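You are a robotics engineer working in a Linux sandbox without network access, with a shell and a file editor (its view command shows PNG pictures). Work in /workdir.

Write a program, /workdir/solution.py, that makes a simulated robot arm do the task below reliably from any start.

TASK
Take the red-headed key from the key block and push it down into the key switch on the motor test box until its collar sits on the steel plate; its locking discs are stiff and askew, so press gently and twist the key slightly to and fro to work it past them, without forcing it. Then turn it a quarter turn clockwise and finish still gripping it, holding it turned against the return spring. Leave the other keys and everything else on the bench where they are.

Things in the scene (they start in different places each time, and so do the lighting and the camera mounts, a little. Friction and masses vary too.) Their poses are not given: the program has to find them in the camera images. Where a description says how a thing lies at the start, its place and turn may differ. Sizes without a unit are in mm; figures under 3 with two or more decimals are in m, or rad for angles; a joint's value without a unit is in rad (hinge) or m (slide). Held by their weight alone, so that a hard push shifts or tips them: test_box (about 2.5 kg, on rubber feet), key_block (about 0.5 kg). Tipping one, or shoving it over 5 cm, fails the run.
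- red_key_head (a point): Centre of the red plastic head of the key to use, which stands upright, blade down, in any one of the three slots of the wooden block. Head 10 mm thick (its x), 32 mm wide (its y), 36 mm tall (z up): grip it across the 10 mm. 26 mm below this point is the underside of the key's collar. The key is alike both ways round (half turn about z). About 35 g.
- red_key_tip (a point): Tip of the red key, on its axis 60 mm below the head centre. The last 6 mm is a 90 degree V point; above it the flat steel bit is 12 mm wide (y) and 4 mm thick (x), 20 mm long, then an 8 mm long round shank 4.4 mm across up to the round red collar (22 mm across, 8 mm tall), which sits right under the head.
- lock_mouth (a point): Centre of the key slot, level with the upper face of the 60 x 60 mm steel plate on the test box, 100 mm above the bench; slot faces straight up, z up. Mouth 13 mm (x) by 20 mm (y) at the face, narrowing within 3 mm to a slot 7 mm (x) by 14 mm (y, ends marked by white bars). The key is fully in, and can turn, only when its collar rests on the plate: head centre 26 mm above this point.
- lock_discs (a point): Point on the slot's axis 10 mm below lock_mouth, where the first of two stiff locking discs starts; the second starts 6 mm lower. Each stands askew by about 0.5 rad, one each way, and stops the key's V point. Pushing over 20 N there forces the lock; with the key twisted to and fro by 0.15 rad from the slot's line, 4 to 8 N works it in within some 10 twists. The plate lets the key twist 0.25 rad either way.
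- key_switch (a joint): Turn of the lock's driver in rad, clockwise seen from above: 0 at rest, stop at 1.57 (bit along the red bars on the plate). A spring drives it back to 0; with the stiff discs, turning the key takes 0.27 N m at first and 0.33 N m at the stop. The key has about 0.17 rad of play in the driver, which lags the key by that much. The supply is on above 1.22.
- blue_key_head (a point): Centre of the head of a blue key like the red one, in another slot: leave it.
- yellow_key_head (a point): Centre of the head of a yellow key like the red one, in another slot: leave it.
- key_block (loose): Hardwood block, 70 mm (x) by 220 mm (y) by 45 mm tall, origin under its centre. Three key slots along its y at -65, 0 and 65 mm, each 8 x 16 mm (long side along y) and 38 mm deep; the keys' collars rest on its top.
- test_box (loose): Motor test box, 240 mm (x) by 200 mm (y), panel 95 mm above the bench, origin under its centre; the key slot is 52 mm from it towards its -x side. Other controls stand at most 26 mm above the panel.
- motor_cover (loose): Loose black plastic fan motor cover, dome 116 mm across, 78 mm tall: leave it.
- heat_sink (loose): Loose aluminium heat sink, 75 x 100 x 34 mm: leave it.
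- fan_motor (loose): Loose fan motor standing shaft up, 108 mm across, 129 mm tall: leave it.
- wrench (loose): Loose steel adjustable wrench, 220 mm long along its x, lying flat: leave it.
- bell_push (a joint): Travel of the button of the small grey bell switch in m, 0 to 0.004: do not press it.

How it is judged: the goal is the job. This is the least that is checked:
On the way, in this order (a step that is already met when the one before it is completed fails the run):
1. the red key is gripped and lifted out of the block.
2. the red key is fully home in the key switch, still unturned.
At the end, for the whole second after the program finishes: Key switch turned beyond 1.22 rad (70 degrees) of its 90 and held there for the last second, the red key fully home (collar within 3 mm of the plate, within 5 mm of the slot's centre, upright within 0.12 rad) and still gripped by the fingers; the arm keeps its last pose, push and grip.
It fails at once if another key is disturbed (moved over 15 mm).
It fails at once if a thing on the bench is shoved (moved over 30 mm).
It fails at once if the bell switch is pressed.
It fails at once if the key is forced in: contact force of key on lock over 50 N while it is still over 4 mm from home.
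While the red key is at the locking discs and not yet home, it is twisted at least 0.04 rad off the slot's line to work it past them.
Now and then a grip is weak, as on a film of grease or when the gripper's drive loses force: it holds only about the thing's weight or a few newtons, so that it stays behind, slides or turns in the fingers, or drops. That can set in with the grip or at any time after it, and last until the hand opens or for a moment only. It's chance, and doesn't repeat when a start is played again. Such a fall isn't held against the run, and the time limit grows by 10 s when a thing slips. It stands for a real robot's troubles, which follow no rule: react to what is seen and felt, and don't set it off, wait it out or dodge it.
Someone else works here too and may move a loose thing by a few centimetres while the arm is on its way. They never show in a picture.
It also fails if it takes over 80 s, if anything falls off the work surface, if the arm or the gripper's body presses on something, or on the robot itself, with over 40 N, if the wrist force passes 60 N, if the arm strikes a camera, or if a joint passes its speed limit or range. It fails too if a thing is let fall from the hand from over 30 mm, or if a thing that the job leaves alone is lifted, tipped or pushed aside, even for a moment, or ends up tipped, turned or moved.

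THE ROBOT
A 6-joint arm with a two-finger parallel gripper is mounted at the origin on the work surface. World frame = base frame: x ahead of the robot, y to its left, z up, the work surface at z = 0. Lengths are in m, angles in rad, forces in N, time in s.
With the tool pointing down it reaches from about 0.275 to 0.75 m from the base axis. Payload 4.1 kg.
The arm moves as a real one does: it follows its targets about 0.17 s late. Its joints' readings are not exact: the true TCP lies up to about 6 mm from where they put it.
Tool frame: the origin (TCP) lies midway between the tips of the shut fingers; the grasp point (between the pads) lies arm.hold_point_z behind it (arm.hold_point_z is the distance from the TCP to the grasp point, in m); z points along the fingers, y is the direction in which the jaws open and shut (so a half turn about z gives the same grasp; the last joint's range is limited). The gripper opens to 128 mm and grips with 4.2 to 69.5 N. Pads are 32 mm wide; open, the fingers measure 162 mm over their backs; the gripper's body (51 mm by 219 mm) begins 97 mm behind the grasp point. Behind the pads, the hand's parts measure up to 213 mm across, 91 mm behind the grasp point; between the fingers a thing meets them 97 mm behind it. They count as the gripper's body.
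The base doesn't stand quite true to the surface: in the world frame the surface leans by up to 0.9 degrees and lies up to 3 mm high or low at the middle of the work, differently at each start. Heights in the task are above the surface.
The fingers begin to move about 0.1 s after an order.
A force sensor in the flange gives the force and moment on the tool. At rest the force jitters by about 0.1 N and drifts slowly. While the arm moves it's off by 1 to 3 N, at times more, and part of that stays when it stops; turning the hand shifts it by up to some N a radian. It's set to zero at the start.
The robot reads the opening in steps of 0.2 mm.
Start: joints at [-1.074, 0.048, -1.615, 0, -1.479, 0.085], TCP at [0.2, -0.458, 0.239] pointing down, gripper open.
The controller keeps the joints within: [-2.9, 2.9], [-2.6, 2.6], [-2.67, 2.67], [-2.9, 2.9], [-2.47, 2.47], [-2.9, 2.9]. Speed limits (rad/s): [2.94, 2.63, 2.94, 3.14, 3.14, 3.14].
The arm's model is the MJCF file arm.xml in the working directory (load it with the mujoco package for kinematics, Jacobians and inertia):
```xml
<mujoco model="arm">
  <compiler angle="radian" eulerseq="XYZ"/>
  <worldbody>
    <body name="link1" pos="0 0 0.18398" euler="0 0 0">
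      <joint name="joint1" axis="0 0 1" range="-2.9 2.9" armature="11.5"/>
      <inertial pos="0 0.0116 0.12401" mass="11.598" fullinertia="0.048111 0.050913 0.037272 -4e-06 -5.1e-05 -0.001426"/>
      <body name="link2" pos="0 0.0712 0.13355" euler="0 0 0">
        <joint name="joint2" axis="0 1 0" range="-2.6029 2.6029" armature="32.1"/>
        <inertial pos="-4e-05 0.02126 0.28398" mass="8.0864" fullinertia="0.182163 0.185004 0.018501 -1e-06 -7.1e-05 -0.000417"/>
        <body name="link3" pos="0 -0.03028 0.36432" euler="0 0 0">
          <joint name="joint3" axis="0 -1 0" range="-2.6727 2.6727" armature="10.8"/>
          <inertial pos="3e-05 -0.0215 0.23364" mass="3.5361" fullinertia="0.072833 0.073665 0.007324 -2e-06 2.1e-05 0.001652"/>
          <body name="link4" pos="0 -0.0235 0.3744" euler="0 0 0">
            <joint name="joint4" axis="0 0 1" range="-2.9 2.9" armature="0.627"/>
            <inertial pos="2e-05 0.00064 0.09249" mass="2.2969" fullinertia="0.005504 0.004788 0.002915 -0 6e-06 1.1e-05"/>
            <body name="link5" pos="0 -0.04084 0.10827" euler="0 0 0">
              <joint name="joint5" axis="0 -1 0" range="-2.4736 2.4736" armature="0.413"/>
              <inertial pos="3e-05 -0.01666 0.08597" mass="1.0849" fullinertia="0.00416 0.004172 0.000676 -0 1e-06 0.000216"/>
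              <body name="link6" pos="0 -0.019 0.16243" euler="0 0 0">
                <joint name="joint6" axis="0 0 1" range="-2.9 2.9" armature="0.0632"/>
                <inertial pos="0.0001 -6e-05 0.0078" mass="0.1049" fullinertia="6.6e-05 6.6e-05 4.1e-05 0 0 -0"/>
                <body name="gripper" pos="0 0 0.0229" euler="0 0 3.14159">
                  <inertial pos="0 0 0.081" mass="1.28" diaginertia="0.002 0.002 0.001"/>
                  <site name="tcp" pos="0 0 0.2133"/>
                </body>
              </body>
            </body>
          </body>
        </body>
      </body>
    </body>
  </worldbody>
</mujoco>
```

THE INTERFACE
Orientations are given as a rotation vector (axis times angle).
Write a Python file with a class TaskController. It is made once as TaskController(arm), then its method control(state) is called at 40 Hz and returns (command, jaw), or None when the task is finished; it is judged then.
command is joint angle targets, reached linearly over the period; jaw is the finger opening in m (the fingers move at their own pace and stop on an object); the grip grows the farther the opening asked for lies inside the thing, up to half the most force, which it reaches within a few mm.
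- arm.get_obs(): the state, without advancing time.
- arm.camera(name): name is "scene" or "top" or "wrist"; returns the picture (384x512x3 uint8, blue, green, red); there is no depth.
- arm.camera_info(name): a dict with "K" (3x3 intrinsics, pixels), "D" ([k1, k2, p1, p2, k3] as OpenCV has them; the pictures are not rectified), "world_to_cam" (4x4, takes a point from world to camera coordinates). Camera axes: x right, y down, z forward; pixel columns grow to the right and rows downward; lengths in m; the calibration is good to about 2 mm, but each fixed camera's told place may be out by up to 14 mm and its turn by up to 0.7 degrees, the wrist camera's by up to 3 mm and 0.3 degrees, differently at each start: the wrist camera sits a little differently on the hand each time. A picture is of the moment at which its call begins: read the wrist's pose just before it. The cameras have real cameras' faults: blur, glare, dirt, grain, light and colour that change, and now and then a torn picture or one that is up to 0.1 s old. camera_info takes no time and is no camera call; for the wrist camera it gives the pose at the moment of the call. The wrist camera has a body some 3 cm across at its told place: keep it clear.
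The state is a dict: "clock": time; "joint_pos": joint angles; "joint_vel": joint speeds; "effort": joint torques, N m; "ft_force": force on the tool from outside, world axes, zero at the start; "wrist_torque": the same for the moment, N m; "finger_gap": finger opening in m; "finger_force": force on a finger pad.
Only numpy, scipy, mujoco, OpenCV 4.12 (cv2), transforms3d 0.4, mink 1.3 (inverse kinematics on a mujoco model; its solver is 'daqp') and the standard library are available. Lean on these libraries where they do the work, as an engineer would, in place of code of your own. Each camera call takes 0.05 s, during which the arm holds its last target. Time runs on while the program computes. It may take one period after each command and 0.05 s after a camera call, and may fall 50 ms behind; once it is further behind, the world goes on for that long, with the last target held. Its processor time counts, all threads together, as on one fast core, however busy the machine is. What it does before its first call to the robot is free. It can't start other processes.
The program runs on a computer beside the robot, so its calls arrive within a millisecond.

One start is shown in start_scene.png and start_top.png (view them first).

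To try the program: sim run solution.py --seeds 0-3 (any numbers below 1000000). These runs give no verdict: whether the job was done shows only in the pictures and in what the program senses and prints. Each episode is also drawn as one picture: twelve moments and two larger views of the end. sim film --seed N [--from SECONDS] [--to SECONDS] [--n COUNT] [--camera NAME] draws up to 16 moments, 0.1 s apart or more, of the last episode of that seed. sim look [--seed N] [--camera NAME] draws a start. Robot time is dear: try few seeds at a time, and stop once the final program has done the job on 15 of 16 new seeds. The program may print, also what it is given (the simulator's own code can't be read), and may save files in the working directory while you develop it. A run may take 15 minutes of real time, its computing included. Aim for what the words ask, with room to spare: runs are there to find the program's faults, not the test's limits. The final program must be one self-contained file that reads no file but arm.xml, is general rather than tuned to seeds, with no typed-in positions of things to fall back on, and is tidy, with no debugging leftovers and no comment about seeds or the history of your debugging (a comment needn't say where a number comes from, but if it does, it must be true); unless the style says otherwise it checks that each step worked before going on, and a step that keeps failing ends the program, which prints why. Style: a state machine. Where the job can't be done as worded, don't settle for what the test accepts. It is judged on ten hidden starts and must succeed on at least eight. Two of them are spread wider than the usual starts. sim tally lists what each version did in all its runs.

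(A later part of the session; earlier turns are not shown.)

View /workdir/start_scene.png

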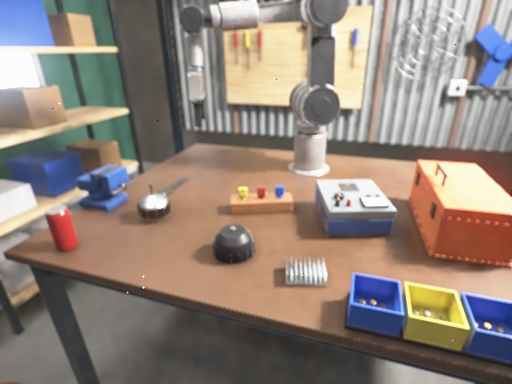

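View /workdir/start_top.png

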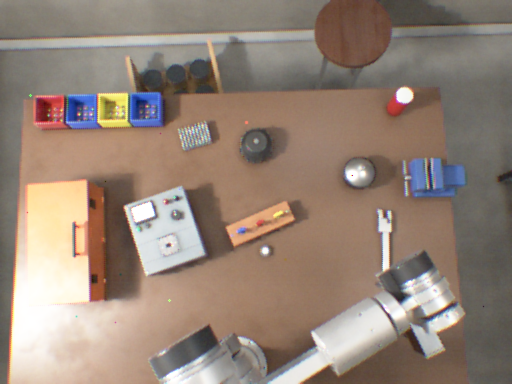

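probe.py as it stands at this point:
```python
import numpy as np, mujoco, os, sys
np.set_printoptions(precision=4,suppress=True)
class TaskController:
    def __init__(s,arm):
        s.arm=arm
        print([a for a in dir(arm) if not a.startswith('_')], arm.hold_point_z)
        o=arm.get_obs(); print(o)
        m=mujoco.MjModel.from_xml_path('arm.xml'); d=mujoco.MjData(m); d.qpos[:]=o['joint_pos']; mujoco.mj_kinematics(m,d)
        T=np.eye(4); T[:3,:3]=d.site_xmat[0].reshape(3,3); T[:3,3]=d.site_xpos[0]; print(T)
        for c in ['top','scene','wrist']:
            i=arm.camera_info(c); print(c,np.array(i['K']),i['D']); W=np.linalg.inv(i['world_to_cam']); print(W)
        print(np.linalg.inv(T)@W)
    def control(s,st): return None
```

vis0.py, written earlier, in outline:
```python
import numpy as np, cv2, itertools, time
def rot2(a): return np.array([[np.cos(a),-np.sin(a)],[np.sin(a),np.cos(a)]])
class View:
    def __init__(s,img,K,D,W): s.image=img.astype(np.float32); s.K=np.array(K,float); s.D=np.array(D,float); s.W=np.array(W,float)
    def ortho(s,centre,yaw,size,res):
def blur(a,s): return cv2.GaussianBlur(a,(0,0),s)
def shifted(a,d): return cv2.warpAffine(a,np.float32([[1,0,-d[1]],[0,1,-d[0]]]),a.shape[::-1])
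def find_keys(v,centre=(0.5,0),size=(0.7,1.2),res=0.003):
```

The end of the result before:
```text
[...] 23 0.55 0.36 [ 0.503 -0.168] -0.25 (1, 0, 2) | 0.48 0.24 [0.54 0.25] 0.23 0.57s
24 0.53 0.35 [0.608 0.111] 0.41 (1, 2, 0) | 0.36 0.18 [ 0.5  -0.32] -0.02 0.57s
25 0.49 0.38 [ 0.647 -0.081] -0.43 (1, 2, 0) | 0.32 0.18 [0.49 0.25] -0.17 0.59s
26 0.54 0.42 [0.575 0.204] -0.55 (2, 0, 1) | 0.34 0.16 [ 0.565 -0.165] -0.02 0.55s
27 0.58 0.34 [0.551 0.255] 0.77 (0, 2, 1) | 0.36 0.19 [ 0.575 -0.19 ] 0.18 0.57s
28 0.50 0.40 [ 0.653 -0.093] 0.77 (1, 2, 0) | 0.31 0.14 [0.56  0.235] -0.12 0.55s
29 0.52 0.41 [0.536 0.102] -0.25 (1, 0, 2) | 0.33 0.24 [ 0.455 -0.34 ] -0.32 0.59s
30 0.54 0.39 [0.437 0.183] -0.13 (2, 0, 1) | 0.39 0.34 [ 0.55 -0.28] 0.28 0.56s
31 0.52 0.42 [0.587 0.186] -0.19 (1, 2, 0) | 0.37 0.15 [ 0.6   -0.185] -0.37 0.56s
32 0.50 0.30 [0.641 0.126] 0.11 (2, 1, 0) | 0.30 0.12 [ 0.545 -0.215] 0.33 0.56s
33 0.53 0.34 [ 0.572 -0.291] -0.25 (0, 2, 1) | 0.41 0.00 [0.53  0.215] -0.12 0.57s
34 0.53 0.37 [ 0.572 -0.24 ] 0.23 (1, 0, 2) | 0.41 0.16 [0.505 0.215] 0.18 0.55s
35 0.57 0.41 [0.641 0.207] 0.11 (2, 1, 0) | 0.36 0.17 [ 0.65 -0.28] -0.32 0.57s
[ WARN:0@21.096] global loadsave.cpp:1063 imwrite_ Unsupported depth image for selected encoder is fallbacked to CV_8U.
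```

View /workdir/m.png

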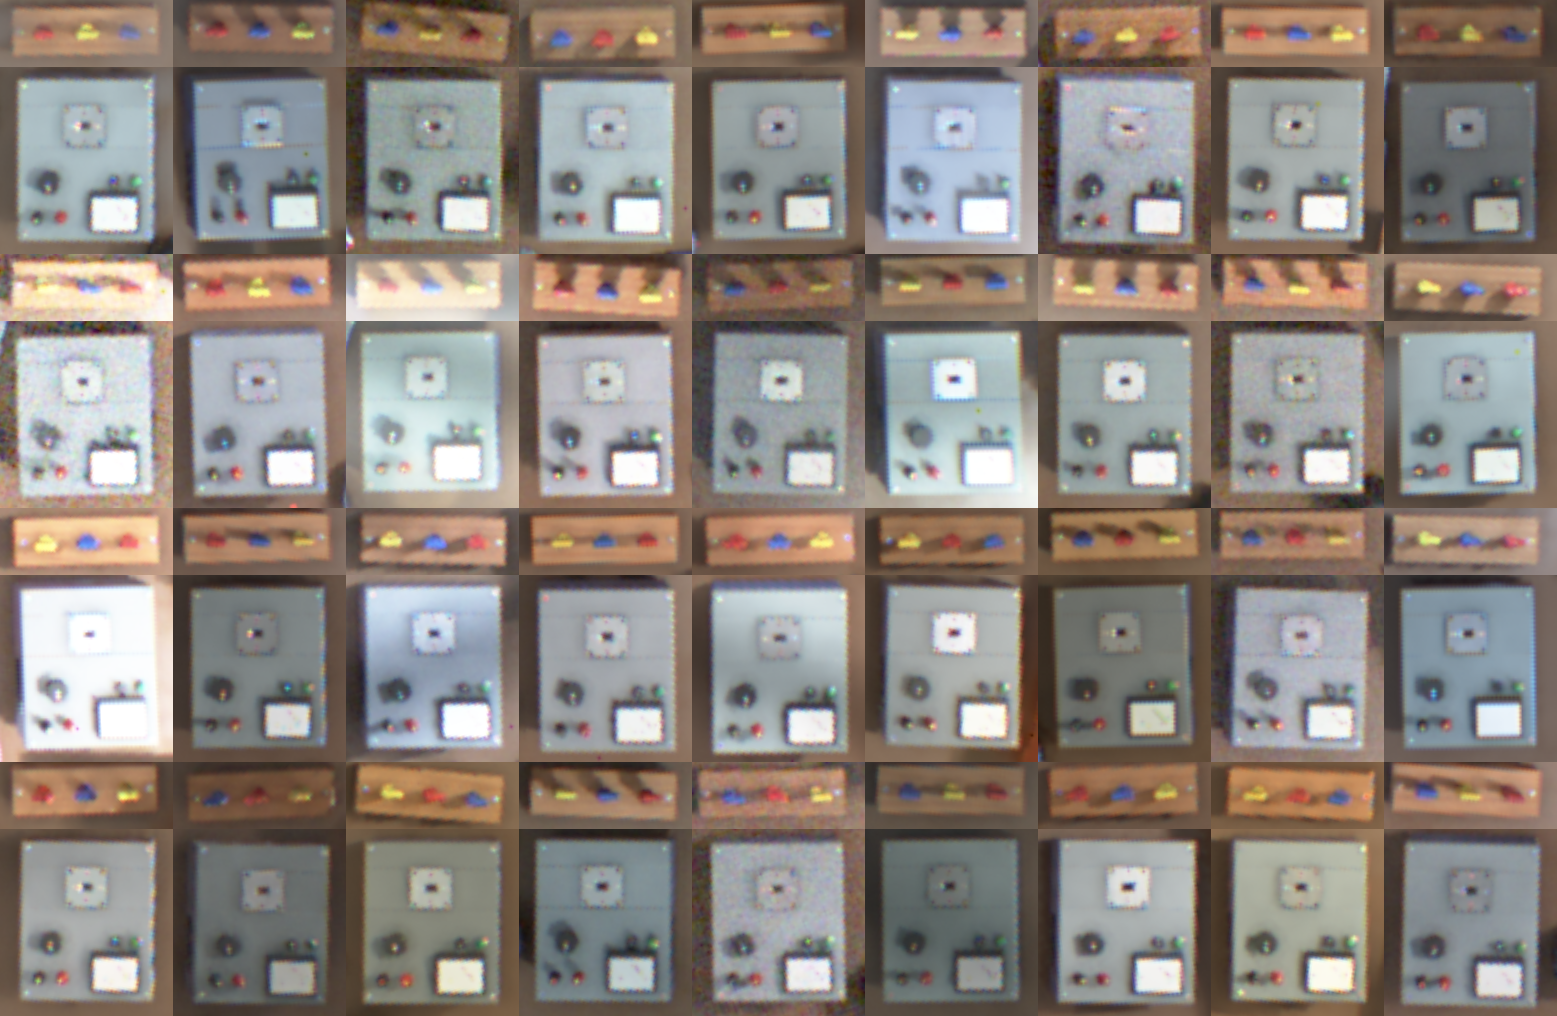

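```bash
cd /workdir; sed '/^if __name__/,$d' vis0.py > probe.py; cat >> probe.py <<'E'
import mujoco, mink, pickle
from scipy.spatial.transform import Rotation
def down(yaw): c,s=np.cos(yaw),np.sin(yaw); return np.array([[c,s,0],[s,-c,0],[0,0,-1.]])
class TaskController:
    def __init__(s,arm):
        s.m=mujoco.MjModel.from_xml_path('arm.xml'); s.cfg=mink.Configuration(s.m); s.fkc=mink.Configuration(s.m)
        s.task=mink.FrameTask('tcp','site',1.0,0.3)
        s.arm=arm; s.st=arm.get_obs(); s.q=s.st['joint_pos'].copy(); s.cfg.update(s.q)
        T=s.fk(s.q); s.pose=np.r_[T[:3,3],np.arctan2(T[1,0],T[0,0])]; s.jaw=.05
        s.g=s.run(); s.views=[]; s.log=[]
    def fk(s,q): s.fkc.update(q); return s.fkc.get_transform_frame_to_world('tcp','site').as_matrix()
    def ik(s):
        s.task.set_target(mink.SE3.from_rotation_and_translation(mink.SO3.from_matrix(down(s.pose[3])),s.pose[:3]))
        for _ in range(3): s.cfg.integrate_inplace(mink.solve_ik(s.cfg,[s.task],1.0,'daqp',1e-8),1.0)
        return s.cfg.q.copy()
    def move(s,goal,settle=14):
        a=s.pose.copy(); d=np.array(goal)-a; T=max(np.linalg.norm(d[:3])/.25,abs(d[3])/1.1,.7); n=int(T*40)
        for i in range(1,n+1):
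            t=i/n; s.pose=a+d*(10*t**3-15*t**4+6*t**5); yield
        for i in range(settle): yield
    def snap(s,name,tag):
        o=s.arm.get_obs(); i=s.arm.camera_info(name); im=s.arm.camera(name)
        s.views.append(dict(tag=tag,name=name,img=im,info=i,T=s.fk(o['joint_pos']),o=o,pose=s.pose.copy())); return View(im,i['K'],i['D'],i['world_to_cam'])
    def run(s):
        v=s.snap('top','top'); k,_=find_keys(v); b,_=find_box(v); print(k,b)
        red=k[1]+rot2(k[2])[:,1]*.065*(k[3][0]-1); lock=b[1]-rot2(b[2])[:,0]*.052
        for tag,p,a,z in(('key',red,k[2],.135),('lock',lock,b[2],.175)):
            for j,(dy,off) in enumerate(((0,0),(np.pi/2,.085),(np.pi/2,0))):
                g=np.r_[p-rot2(a+dy)[:,0]*off,z,a+dy]
                if j==0: yield from s.move([*g[:2],.24,g[3]]); s.snap('wrist',tag+'hi')
                if off: g[2]=.175
                yield from s.move(g)
                for _ in range(2): s.snap('wrist',tag+str(j)); yield
            yield from s.move([*g[:2],.24,g[3]],0)
            s.jaw=.01
        pickle.dump((s.views,s.log,k,b),open('data/p_%d.pkl'%round(b[1][0]*1000),'wb'))
    def control(s,st):
        s.st=st; s.log.append((st,s.pose.copy(),s.fk(st['joint_pos'])))
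        try: next(s.g)
        except StopIteration: return None
        return s.ik(),s.jaw
E
sim run probe.py --seeds 0; sim run probe.py --seeds 9;  sim run probe.py --seeds 18; ls data pics | tail -50
```

```text
seed 0: ran (16.27 s, 0.49 s of it while the program computed)
  peaks (forces smoothed over 0.04 s; joint_speed as a share of its limit): {'wrist_N': 1.75, 'joint_speed': 0.7}
  printed:
    (0.571681797504425, array([0.491, 0.069]), np.float64(0.22920367320510504), (0, 1, 2)) (0.339739590883255, array([ 0.665, -0.185]), np.float64(0.2792036732051051))
seed 0 drawn, picture: /workdir/pics/film_3_0.png
1 run
seed 9: ran (18.85 s, 0.4 s of it while the program computed)
  peaks (forces smoothed over 0.04 s; joint_speed as a share of its limit): {'wrist_N': 1.8, 'joint_speed': 0.67}; upsets: ['test_box was moved 22 mm at 13.2 s']
  printed:
    (0.39026784896850586, array([0.605, 0.3  ]), np.float64(-0.19079632679489533), (2, 0, 1)) (0.319429874420166, array([ 0.545, -0.255]), np.float64(0.2792036732051051))
seed 9 drawn, picture: /workdir/pics/film_4_9.png
1 run
seed 18: ran (16.26 s, 0.51 s of it while the program computed)
  peaks (forces smoothed over 0.04 s; joint_speed as a share of its limit): {'wrist_N': 1.77, 'joint_speed': 0.69}; upsets: ['test_box was moved 35 mm at 10.4 s']
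  printed:
    (0.4876524806022644, array([ 0.515, -0.216]), np.float64(-0.7307963267948958), (2, 0, 1)) (0.2826462686061859, array([0.64 , 0.265]), np.float64(0.029203673205104863))
seed 18 drawn, picture: /workdir/pics/film_5_18.png
1 run
data:
p_545.pkl
p_640.pkl
p_665.pkl

pics:
film_3_0.png
film_4_9.png
film_5_18.png
look_1.png
look_10.png
look_11.png
look_12.png
look_13.png
look_14.png
look_15.png
look_16.png
look_17.png
look_18.png
look_19.png
look_2.png
look_20.png
look_21.png
look_22.png
look_23.png
look_24.png
look_25.png
look_26.png
look_27.png
look_28.png
look_29.png
look_3.png
look_30.png
look_31.png
look_32.png
look_33.png
look_34.png
look_35.png
look_36.png
look_37.png
look_4.png
look_5.png
look_6.png
look_7.png
look_8.png
look_9.png
```

```bash
cd /workdir; rm pics/look_*; python3 -c "
import cv2,numpy as np,pickle
np.set_printoptions(precision=4,suppress=True)
v,log,k,b=pickle.load(open('data/p_665.pkl','rb'))
d={x['tag']:x for x in v}
ims=[x['img'] for x in d.values()]
cv2.imwrite('m.png',np.vstack([np.hstack(ims[k:k+3]) for k in (0,3,6)]))
for x in v[1:]: print(x['tag'],(x['T'][:3,3]-x['pose'][:3])*1000,(np.linalg.inv(x['T'])@np.linalg.inv(x['info']['world_to_cam']))[:3,3],x['o']['ft_force'],x['o']['wrist_torque'],x['o']['finger_gap'])
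rows=[]
for f in (665,545,640):
  v,log,k,b=pickle.load(open(f'data/p_{f}.pkl','rb'))
  d={x['tag']:x['img'] for x in v}
  rows.append(np.hstack([d['key0'][150:260,200:330],d['key2'][150:260,200:330],d['lock1'][90:200,190:320],d['lock2'][150:260,190:320]]))
cv2.imwrite('m2.png',cv2.resize(np.vstack(rows),None,fx=3.5,fy=3.5,interpolation=cv2.INTER_CUBIC))
"
```

View /workdir/m.png

View /workdir/m2.png

```text
keyhi [-0.3598 -0.7583  0.5792] [ 0.0854  0.0127 -0.1944] [-11.3166  -6.0674  -0.1931] [-0.2402  0.4116  0.0993] 0.050112000000000004
key0 [1.1714 0.1314 1.6904] [ 0.0854  0.0128 -0.1944] [-11.728   -6.3214  -0.2218] [-0.2109  0.4161  0.1083] 0.050112000000000004
key0 [1.3443 0.1293 1.8096] [ 0.0854  0.0127 -0.1944] [-11.3753  -6.1155  -0.1926] [-0.2131  0.399   0.1054] 0.050112000000000004
key1 [-0.1018  0.4621 -0.2459] [ 0.0854  0.0128 -0.1944] [ -5.5467 -18.8626  -0.3903] [-0.6342  0.1955  0.1917] 0.050112000000000004
key1 [-0.0427  0.3397 -0.1328] [ 0.0854  0.0128 -0.1944] [ -5.544  -19.0118  -0.6444] [-0.6478  0.1911  0.1909] 0.050112000000000004
key2 [ 0.7001 -0.6207  0.7208] [ 0.0854  0.0127 -0.1944] [ -5.6125 -19.4449  -0.0676] [-0.6669  0.1912  0.1885] 0.050112000000000004
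key2 [ 0.7474 -0.62    0.6622] [ 0.0854  0.0127 -0.1944] [ -5.6283 -19.4265   0.1219] [-0.6748  0.1979  0.1854] 0.050112000000000004
lockhi [-0.7034  0.6661  0.0526] [ 0.0854  0.0128 -0.1944] [-12.1018  -6.9701  -0.0685] [-0.2402  0.4048  0.0989] 0.009976
lock0 [ 0.5228 -0.0885  0.4804] [ 0.0854  0.0127 -0.1944] [-11.9515  -6.3087  -0.1338] [-0.2459  0.4013  0.1169] 0.009976
lock0 [ 0.6007 -0.0842  0.6176] [ 0.0854  0.0128 -0.1944] [-11.69    -6.387   -0.0809] [-0.2563  0.4089  0.0966] 0.009976
lock1 [-0.1218  0.0961 -0.0052] [ 0.0854  0.0127 -0.1944] [ -5.0972 -19.2104  -0.0581] [-0.6711  0.166   0.1894] 0.009976
lock1 [-0.0892  0.037   0.1399] [ 0.0854  0.0128 -0.1944] [ -4.8833 -19.3248   0.4039] [-0.655   0.1689  0.1761] 0.009976
lock2 [ 0.4857 -0.63   -1.1373] [ 0.0854  0.0128 -0.1944] [ -4.9658 -19.7829   0.2671] [-0.6727  0.1774  0.18  ] 0.009976
lock2 [ 0.3322 -0.5926 -1.3128] [ 0.0854  0.0128 -0.1944] [ -5.1916 -19.6265   0.2117] [-0.6556  0.1776  0.1871] 0.009976
```

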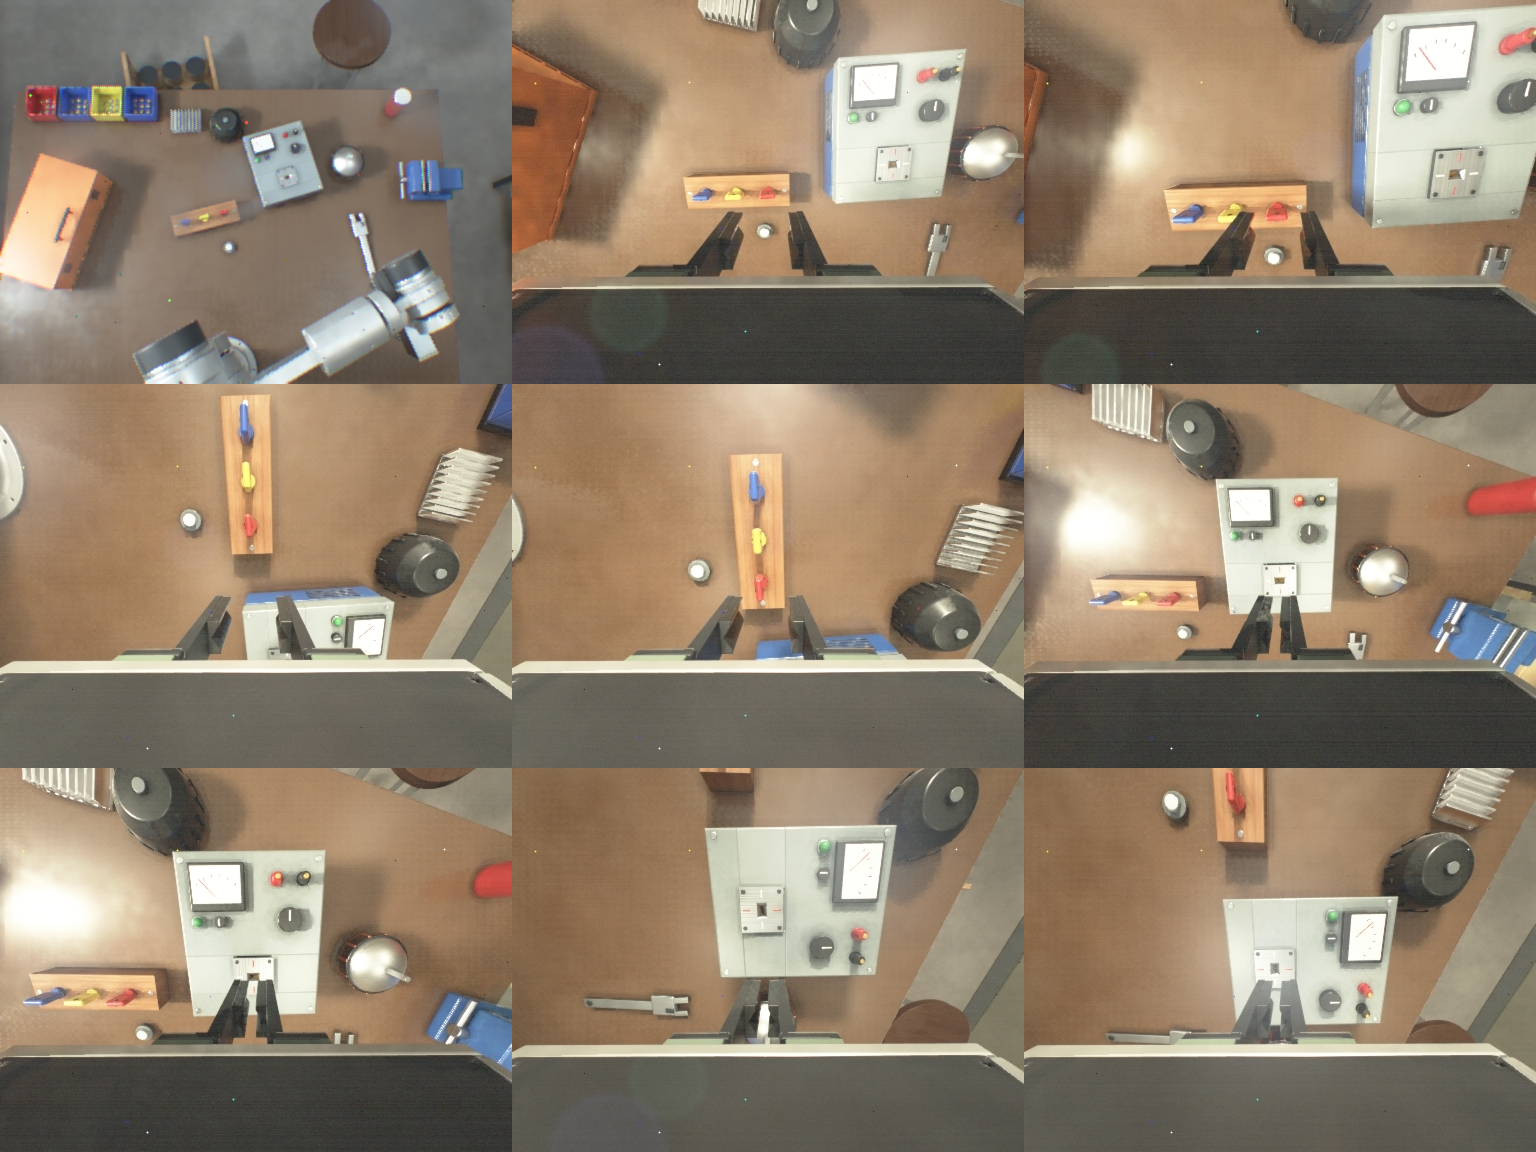

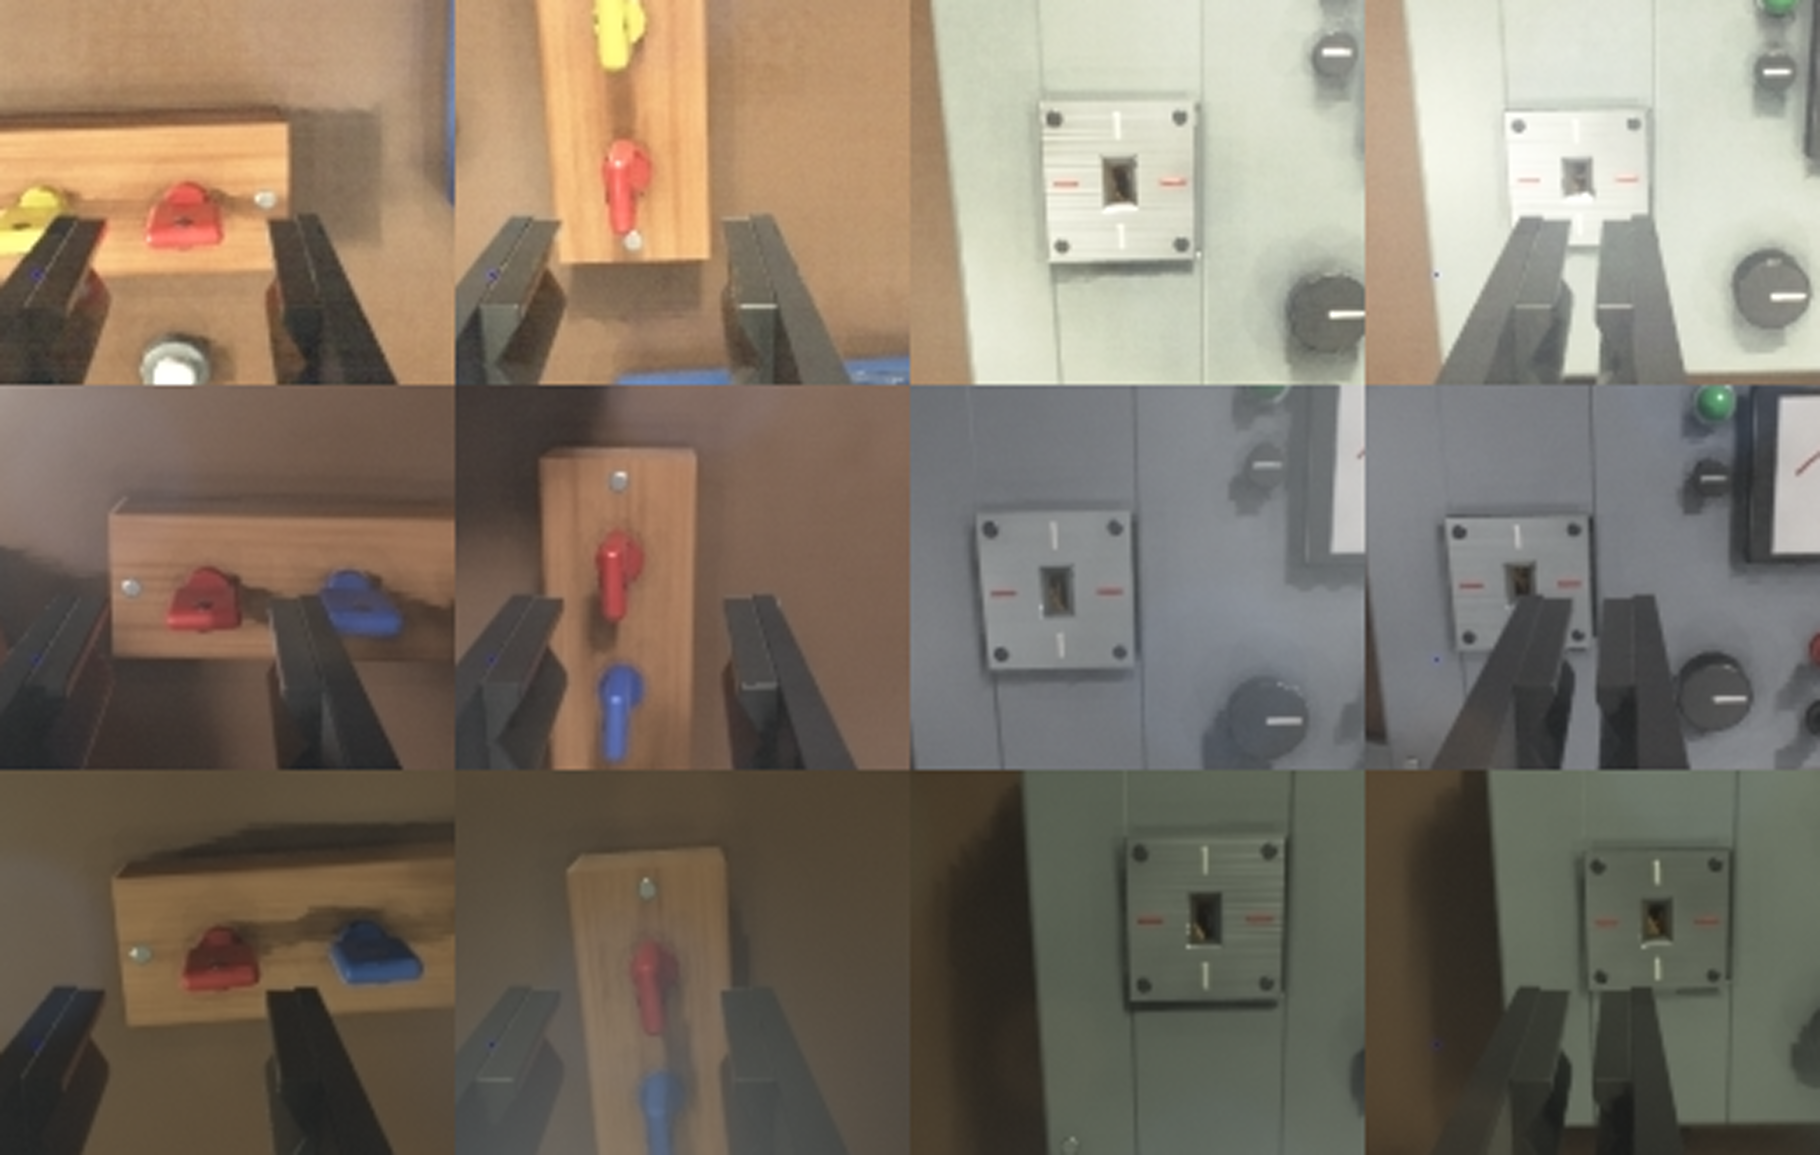

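```bash
cd /workdir; cat > an.py <<'E'
from vis0 import *
import pickle
np.set_printoptions(precision=3,suppress=True,linewidth=160)
rows=[];rows2=[]
for f in (665,545,640):
  v,log,k,b=pickle.load(open(f'data/p_{f}.pkl','rb'))
  d={x['tag']:View(x['img'],x['info']['K'],x['info']['D'],x['info']['world_to_cam']) for x in v}
  lock=b[1]-rot2(b[2])[:,0]*.052
  if f==665:
    rows.append(np.hstack([d[t].ortho((*lock,.1),b[2],(.1,.1),.00025) for t in('lockhi','lock0','lock1','lock2')]))
  rows.append(np.hstack([d[t].ortho((*k[1],.045),k[2],(.11,.267),.267/801)[:,:801] for t in('key0','key1')]))
  yaw=np.unwrap([np.arctan2(l[2][1,0],l[2][0,0]) for l in log]); F=np.array([np.r_[l[0]['ft_force'],l[0]['wrist_torque']] for l in log])
  for A in (np.c_[np.ones_like(yaw),np.cos(yaw),np.sin(yaw)],np.c_[np.ones_like(yaw),np.cos(yaw),np.sin(yaw),yaw]):
    c=np.linalg.lstsq(A,F,rcond=None)[0]; print(c.T.ravel(), '\n rms',(F-A@c).std(0))
  if f==665:
    for i in range(0,len(log),8): print('%.2f'%log[i][0]['clock'],log[i][1],(log[i][2][:3,3]-log[i][1][:3])*1000,(F-A@c)[i])
cv2.imwrite('m.png',np.vstack([r[:,:1600] for r in rows]).astype(np.uint8))
E
python3 an.py; python3 -c "import matplotlib"
```

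View /workdir/m.png

```text
[ -2.226  -8.253  -5.484 -10.046   5.776  -8.09   -0.113  -0.014   0.072  -0.366   0.217  -0.256   0.087   0.277   0.179   0.088  -0.007   0.096] 
 rms [0.481 0.569 0.636 0.038 0.022 0.01 ]
[ -2.568  -7.815  -6.547   0.832 -10.474   6.326  -9.426   1.044  -0.233   0.14   -0.301   0.292  -0.375   0.229  -0.285   0.022   0.103   0.256   0.228
  -0.038   0.086  -0.005   0.091   0.004] 
 rms [0.476 0.562 0.636 0.037 0.021 0.01 ]
0.00 [ 0.2   -0.458  0.238 -1.159] [0. 0. 0.] [ 0.661  0.515  0.239  0.048 -0.042  0.005]
0.74 [ 0.202 -0.455  0.238 -1.15 ] [-1.941 -2.957 -0.035] [ 0.532  0.459  0.065  0.031 -0.028  0.004]
0.94 [ 0.214 -0.437  0.238 -1.097] [ -9.953 -15.239  -0.452] [-0.303 -1.185 -0.148 -0.041 -0.016 -0.023]
1.14 [ 0.24  -0.398  0.239 -0.98 ] [-20.856 -31.529  -0.603] [ 0.015  0.024  0.109 -0.022  0.04   0.007]
1.34 [ 0.279 -0.339  0.239 -0.803] [-31.059 -48.395  -0.068] [-0.668 -0.2   -1.332 -0.035  0.031 -0.013]
1.54 [ 0.327 -0.266  0.239 -0.583] [-38.499 -59.907   0.366] [-0.562  0.501 -0.138 -0.035  0.016  0.008]
1.74 [ 0.379 -0.187  0.239 -0.347] [-40.993 -64.192   1.093] [0.283 0.139 0.23  0.002 0.008 0.016]
1.94 [ 0.427 -0.113  0.24  -0.127] [-39.247 -59.553   1.314] [ 1.403 -0.047 -0.504  0.046  0.021  0.005]
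2.14 [ 0.466 -0.054  0.24   0.05 ] [-31.988 -47.622   1.268] [-0.567  1.225  0.289  0.043 -0.028  0.009]
2.34 [ 0.492 -0.015  0.24   0.167] [-21.475 -30.625   0.498] [ 0.878  1.191 -0.216  0.053 -0.061 -0.006]
2.54 [0.504 0.003 0.24  0.22 ] [-10.206 -13.149  -0.037] [-0.829  0.39   0.05   0.059 -0.027  0.003]
2.74 [0.506 0.006 0.24  0.229] [-2.049 -2.737  0.018] [ 0.238  0.36  -0.711  0.012 -0.001  0.002]
2.94 [0.506 0.006 0.24  0.229] [-0.679 -1.063  0.402] [ 0.281 -0.158 -0.09  -0.01   0.015 -0.017]
3.19 [0.506 0.006 0.24  0.229] [-0.16  -0.449  0.748] [ 0.201 -0.527 -0.202 -0.034  0.    -0.009]
3.39 [0.506 0.006 0.214 0.229] [ 1.326  0.002 23.418] [-0.257 -0.272  1.69  -0.029  0.016  0.   ]
3.59 [0.506 0.006 0.161 0.229] [ 2.033  0.215 43.591] [-0.089  0.505  0.913  0.     0.016  0.01 ]
3.79 [0.506 0.006 0.135 0.229] [-2.342 -0.187 17.977] [ 0.116 -0.588 -0.655  0.001  0.014  0.012]
3.99 [0.506 0.006 0.135 0.229] [-2.297 -0.225 -0.394] [-0.104  0.626  0.003 -0.014  0.033  0.008]
4.19 [0.506 0.006 0.135 0.229] [1.171 0.131 1.69 ] [-0.253 -0.106 -0.124  0.001  0.021  0.005]
4.49 [0.506 0.005 0.135 0.245] [0.329 0.858 0.55 ] [-0.11   0.224 -0.403 -0.011 -0.002  0.007]
4.69 [ 0.508 -0.002  0.139  0.385] [-1.593  6.913 -3.34 ] [-0.379 -0.018  0.093  0.023 -0.003  0.003]
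4.89 [ 0.511 -0.019  0.147  0.69 ] [-3.438 14.021 -6.829] [ 0.249  0.531 -0.107  0.032 -0.005 -0.012]
5.09 [ 0.516 -0.04   0.157  1.092] [-4.133 18.081 -8.616] [-0.44   0.687 -1.275  0.01   0.012 -0.018]
5.29 [ 0.521 -0.06   0.167  1.47 ] [-3.561 16.859 -7.972] [ 0.706 -0.318 -0.381  0.001  0.004  0.014]
5.49 [ 0.524 -0.073  0.173  1.717] [-1.949 11.063 -5.212] [ 0.095 -0.549  0.745 -0.032 -0.01   0.011]
5.69 [ 0.525 -0.077  0.175  1.798] [-0.233  3.917 -1.911] [ 0.242 -0.154  0.596 -0.026 -0.015  0.02 ]
5.89 [ 0.525 -0.077  0.175  1.8  ] [ 0.226  0.73  -0.413] [-0.003 -0.074  0.006 -0.002 -0.02  -0.008]
6.09 [ 0.525 -0.077  0.175  1.8  ] [-0.107  0.5   -0.287] [ 0.323  0.197 -0.323  0.007 -0.018  0.002]
6.39 [ 0.524 -0.074  0.173  1.8  ] [ 0.845 -3.423  1.734] [ 0.234  0.086 -0.214  0.017 -0.008 -0.009]
6.59 [ 0.517 -0.041  0.158  1.8  ] [  7.391 -27.7    12.934] [ 0.321 -1.795  0.273 -0.129 -0.059 -0.001]
6.79 [ 0.508 -0.003  0.139  1.8  ] [  6.365 -29.76   13.701] [-0.006 -0.655 -0.165 -0.003  0.009  0.009]
6.99 [0.506 0.006 0.135 1.8  ] [-0.517 -6.062  2.615] [ 0.058  0.783 -0.308  0.11   0.046  0.008]
7.19 [0.506 0.006 0.135 1.8  ] [ 0.408 -0.658  0.789] [ 0.217 -0.01   0.474  0.011  0.012  0.004]
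7.49 [0.506 0.006 0.135 1.8  ] [ 0.663 -0.635  0.509] [ 0.134 -0.127  0.122  0.006 -0.008 -0.   ]
7.69 [0.506 0.006 0.155 1.8  ] [ -0.835  -0.752 -19.174] [ 0.465  0.252 -0.864  0.002 -0.048 -0.021]
7.89 [0.506 0.006 0.208 1.8  ] [ -2.523  -0.576 -44.441] [ 0.616  0.572 -0.94   0.019 -0.009  0.002]
8.09 [0.506 0.006 0.239 1.8  ] [  1.813  -0.131 -22.22 ] [-0.148  0.462  1.43  -0.004 -0.021 -0.015]
8.29 [0.506 0.004 0.24  1.79 ] [1.905 1.323 0.033] [ 0.433 -0.041  0.403 -0.019  0.005  0.001]
8.49 [ 0.516 -0.013  0.24   1.664] [-9.301 15.012 -1.978] [-0.366  1.006 -0.023  0.075  0.056 -0.016]
8.69 [ 0.537 -0.053  0.24   1.364] [-18.895  33.946  -0.749] [-0.648  0.78   0.08   0.079  0.058  0.015]
8.89 [ 0.566 -0.107  0.24   0.962] [-24.635  45.228  -0.544] [-0.686 -0.322  0.052  0.04   0.042  0.001]
9.09 [ 0.593 -0.158  0.24   0.585] [-22.768  42.101  -1.173] [-0.865 -0.827  0.954 -0.022 -0.029  0.004]
9.29 [ 0.61  -0.19   0.24   0.347] [-14.198  26.074  -2.46 ] [ 1.049 -0.665 -0.765 -0.072 -0.05  -0.012]
9.49 [ 0.615 -0.199  0.24   0.28 ] [-4.256  7.215 -3.761] [-0.235 -0.405  0.194 -0.08  -0.047 -0.013]
9.69 [ 0.615 -0.199  0.24   0.279] [-1.066  0.722 -3.035] [ 0.283 -0.024  0.077 -0.037 -0.003 -0.001]
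9.89 [ 0.615 -0.199  0.24   0.279] [-0.703  0.666  0.053] [-0.445 -0.258  0.032 -0.013  0.003 -0.009]
10.14 [ 0.615 -0.199  0.231  0.279] [0.113 0.42  9.915] [-0.437  0.375  0.396 -0.008  0.032 -0.01 ]
10.34 [ 0.615 -0.199  0.199  0.279] [ 1.497 -0.068 26.552] [ 0.051 -0.375  0.701 -0.002 -0.011  0.01 ]
10.54 [ 0.615 -0.199  0.177  0.279] [-1.682  0.551 15.234] [ 0.833 -0.35   0.146 -0.014  0.003  0.002]
10.74 [ 0.615 -0.199  0.175  0.279] [-1.583  0.444  0.199] [ 0.05  -0.246 -0.059 -0.001  0.019  0.007]
10.94 [ 0.615 -0.199  0.175  0.279] [ 0.396 -0.019  0.352] [-0.032 -0.006  0.208 -0.002 -0.004  0.005]
11.24 [ 0.615 -0.2    0.175  0.284] [0.294 0.23  0.41 ] [-0.105  0.151 -0.305 -0.009  0.012  0.006]
11.44 [ 0.617 -0.205  0.175  0.383] [-1.299  4.541  0.36 ] [-0.2   -0.06  -0.71   0.028 -0.003  0.01 ]
11.64 [ 0.621 -0.219  0.175  0.651] [-3.088 11.636  0.911] [-0.257  0.003  1.38   0.039  0.023 -0.016]
11.84 [ 0.626 -0.239  0.175  1.039] [-4.485 16.633  0.865] [-0.479 -0.296  0.31   0.026 -0.004 -0.013]
12.04 [ 0.632 -0.259  0.175  1.435] [-4.45  16.707  0.626] [-0.188  0.19  -0.339  0.011  0.003 -0.014]
12.24 [ 0.637 -0.274  0.175  1.722] [-3.008 11.831  0.225] [ 0.279  0.807 -0.129 -0.003 -0.004 -0.005]
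12.44 [ 0.638 -0.281  0.175  1.841] [-0.987  4.6   -0.239] [-0.498  0.715  0.479 -0.019 -0.007  0.007]
12.64 [ 0.638 -0.281  0.175  1.85 ] [ 0.236  0.163 -0.2  ] [-0.076  0.207  0.309 -0.019  0.007  0.001]
12.84 [ 0.638 -0.281  0.175  1.85 ] [-0.136  0.064 -0.086] [ 0.198  0.314  0.182  0.001  0.    -0.009]
13.14 [ 0.638 -0.28   0.175  1.85 ] [ 0.329 -0.833  0.376] [ 0.434  0.14   0.193  0.019 -0.002 -0.02 ]
13.34 [ 0.631 -0.256  0.175  1.85 ] [  6.183 -21.501  -0.872] [ 0.464 -1.399  0.342 -0.132 -0.034 -0.003]
13.54 [ 0.62  -0.215  0.175  1.85 ] [  8.676 -32.798  -2.293] [ 0.065  0.02  -0.548 -0.047 -0.041 -0.003]
13.74 [ 0.615 -0.199  0.175  1.85 ] [  2.029 -11.151   0.891] [-0.535  0.791  0.369  0.081  0.023 -0.007]
13.94 [ 0.615 -0.199  0.175  1.85 ] [ 0.547 -0.656  1.676] [-0.469 -0.004  0.506  0.012 -0.005  0.015]
14.19 [ 0.615 -0.199  0.175  1.85 ] [ 0.332 -0.593 -1.313] [-0.016 -0.282  0.233  0.014 -0.003  0.004]
14.44 [ 0.615 -0.199  0.182  1.85 ] [ 0.001 -0.498 -6.997] [ 0.409 -0.21  -0.24  -0.007 -0.041 -0.   ]
14.64 [ 0.615 -0.199  0.212  1.85 ] [ -1.663   0.081 -25.752] [-0.103 -0.504 -1.802 -0.019  0.009 -0.001]
14.84 [ 0.615 -0.199  0.237  1.85 ] [  1.239  -0.468 -17.698] [-0.464  0.143 -0.354  0.007 -0.004 -0.001]
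[-3.959  2.554 -3.088  0.645  3.483  2.973 -0.243  0.033 -0.212 -0.017 -0.021 -0.01  -0.021  0.014 -0.028 -0.075  0.033 -0.072] 
 rms [0.47  0.646 0.65  0.036 0.016 0.011]
[-3.96   2.554 -3.09   0.001  0.633  3.498  2.934  0.032 -0.38   0.202 -0.654  0.364 -0.031 -0.004 -0.054  0.036 -0.012  0.003  0.001 -0.024 -0.08   0.039
 -0.086  0.012] 
 rms [0.47  0.646 0.649 0.036 0.016 0.011]
[ 3.041 -2.509  2.551 -2.057 -1.92  -2.67   0.026  0.01  -0.22  -0.019  0.012 -0.013 -0.001  0.005 -0.005  0.133 -0.056  0.117] 
 rms [0.524 0.628 0.649 0.041 0.028 0.012]
[ 2.584 -1.924  0.786  1.473 -2.601 -1.223 -4.77   1.753 -0.032  0.084 -0.442  0.185 -0.069  0.076 -0.206  0.161  0.031 -0.037  0.12  -0.105  0.133 -0.057
  0.12  -0.003] 
 rms [0.508 0.609 0.648 0.038 0.026 0.012]
Traceback (most recent call last):
  File "<string>", line 1, in <module>
    import matplotlib
ModuleNotFoundError: No module named 'matplotlib'
```

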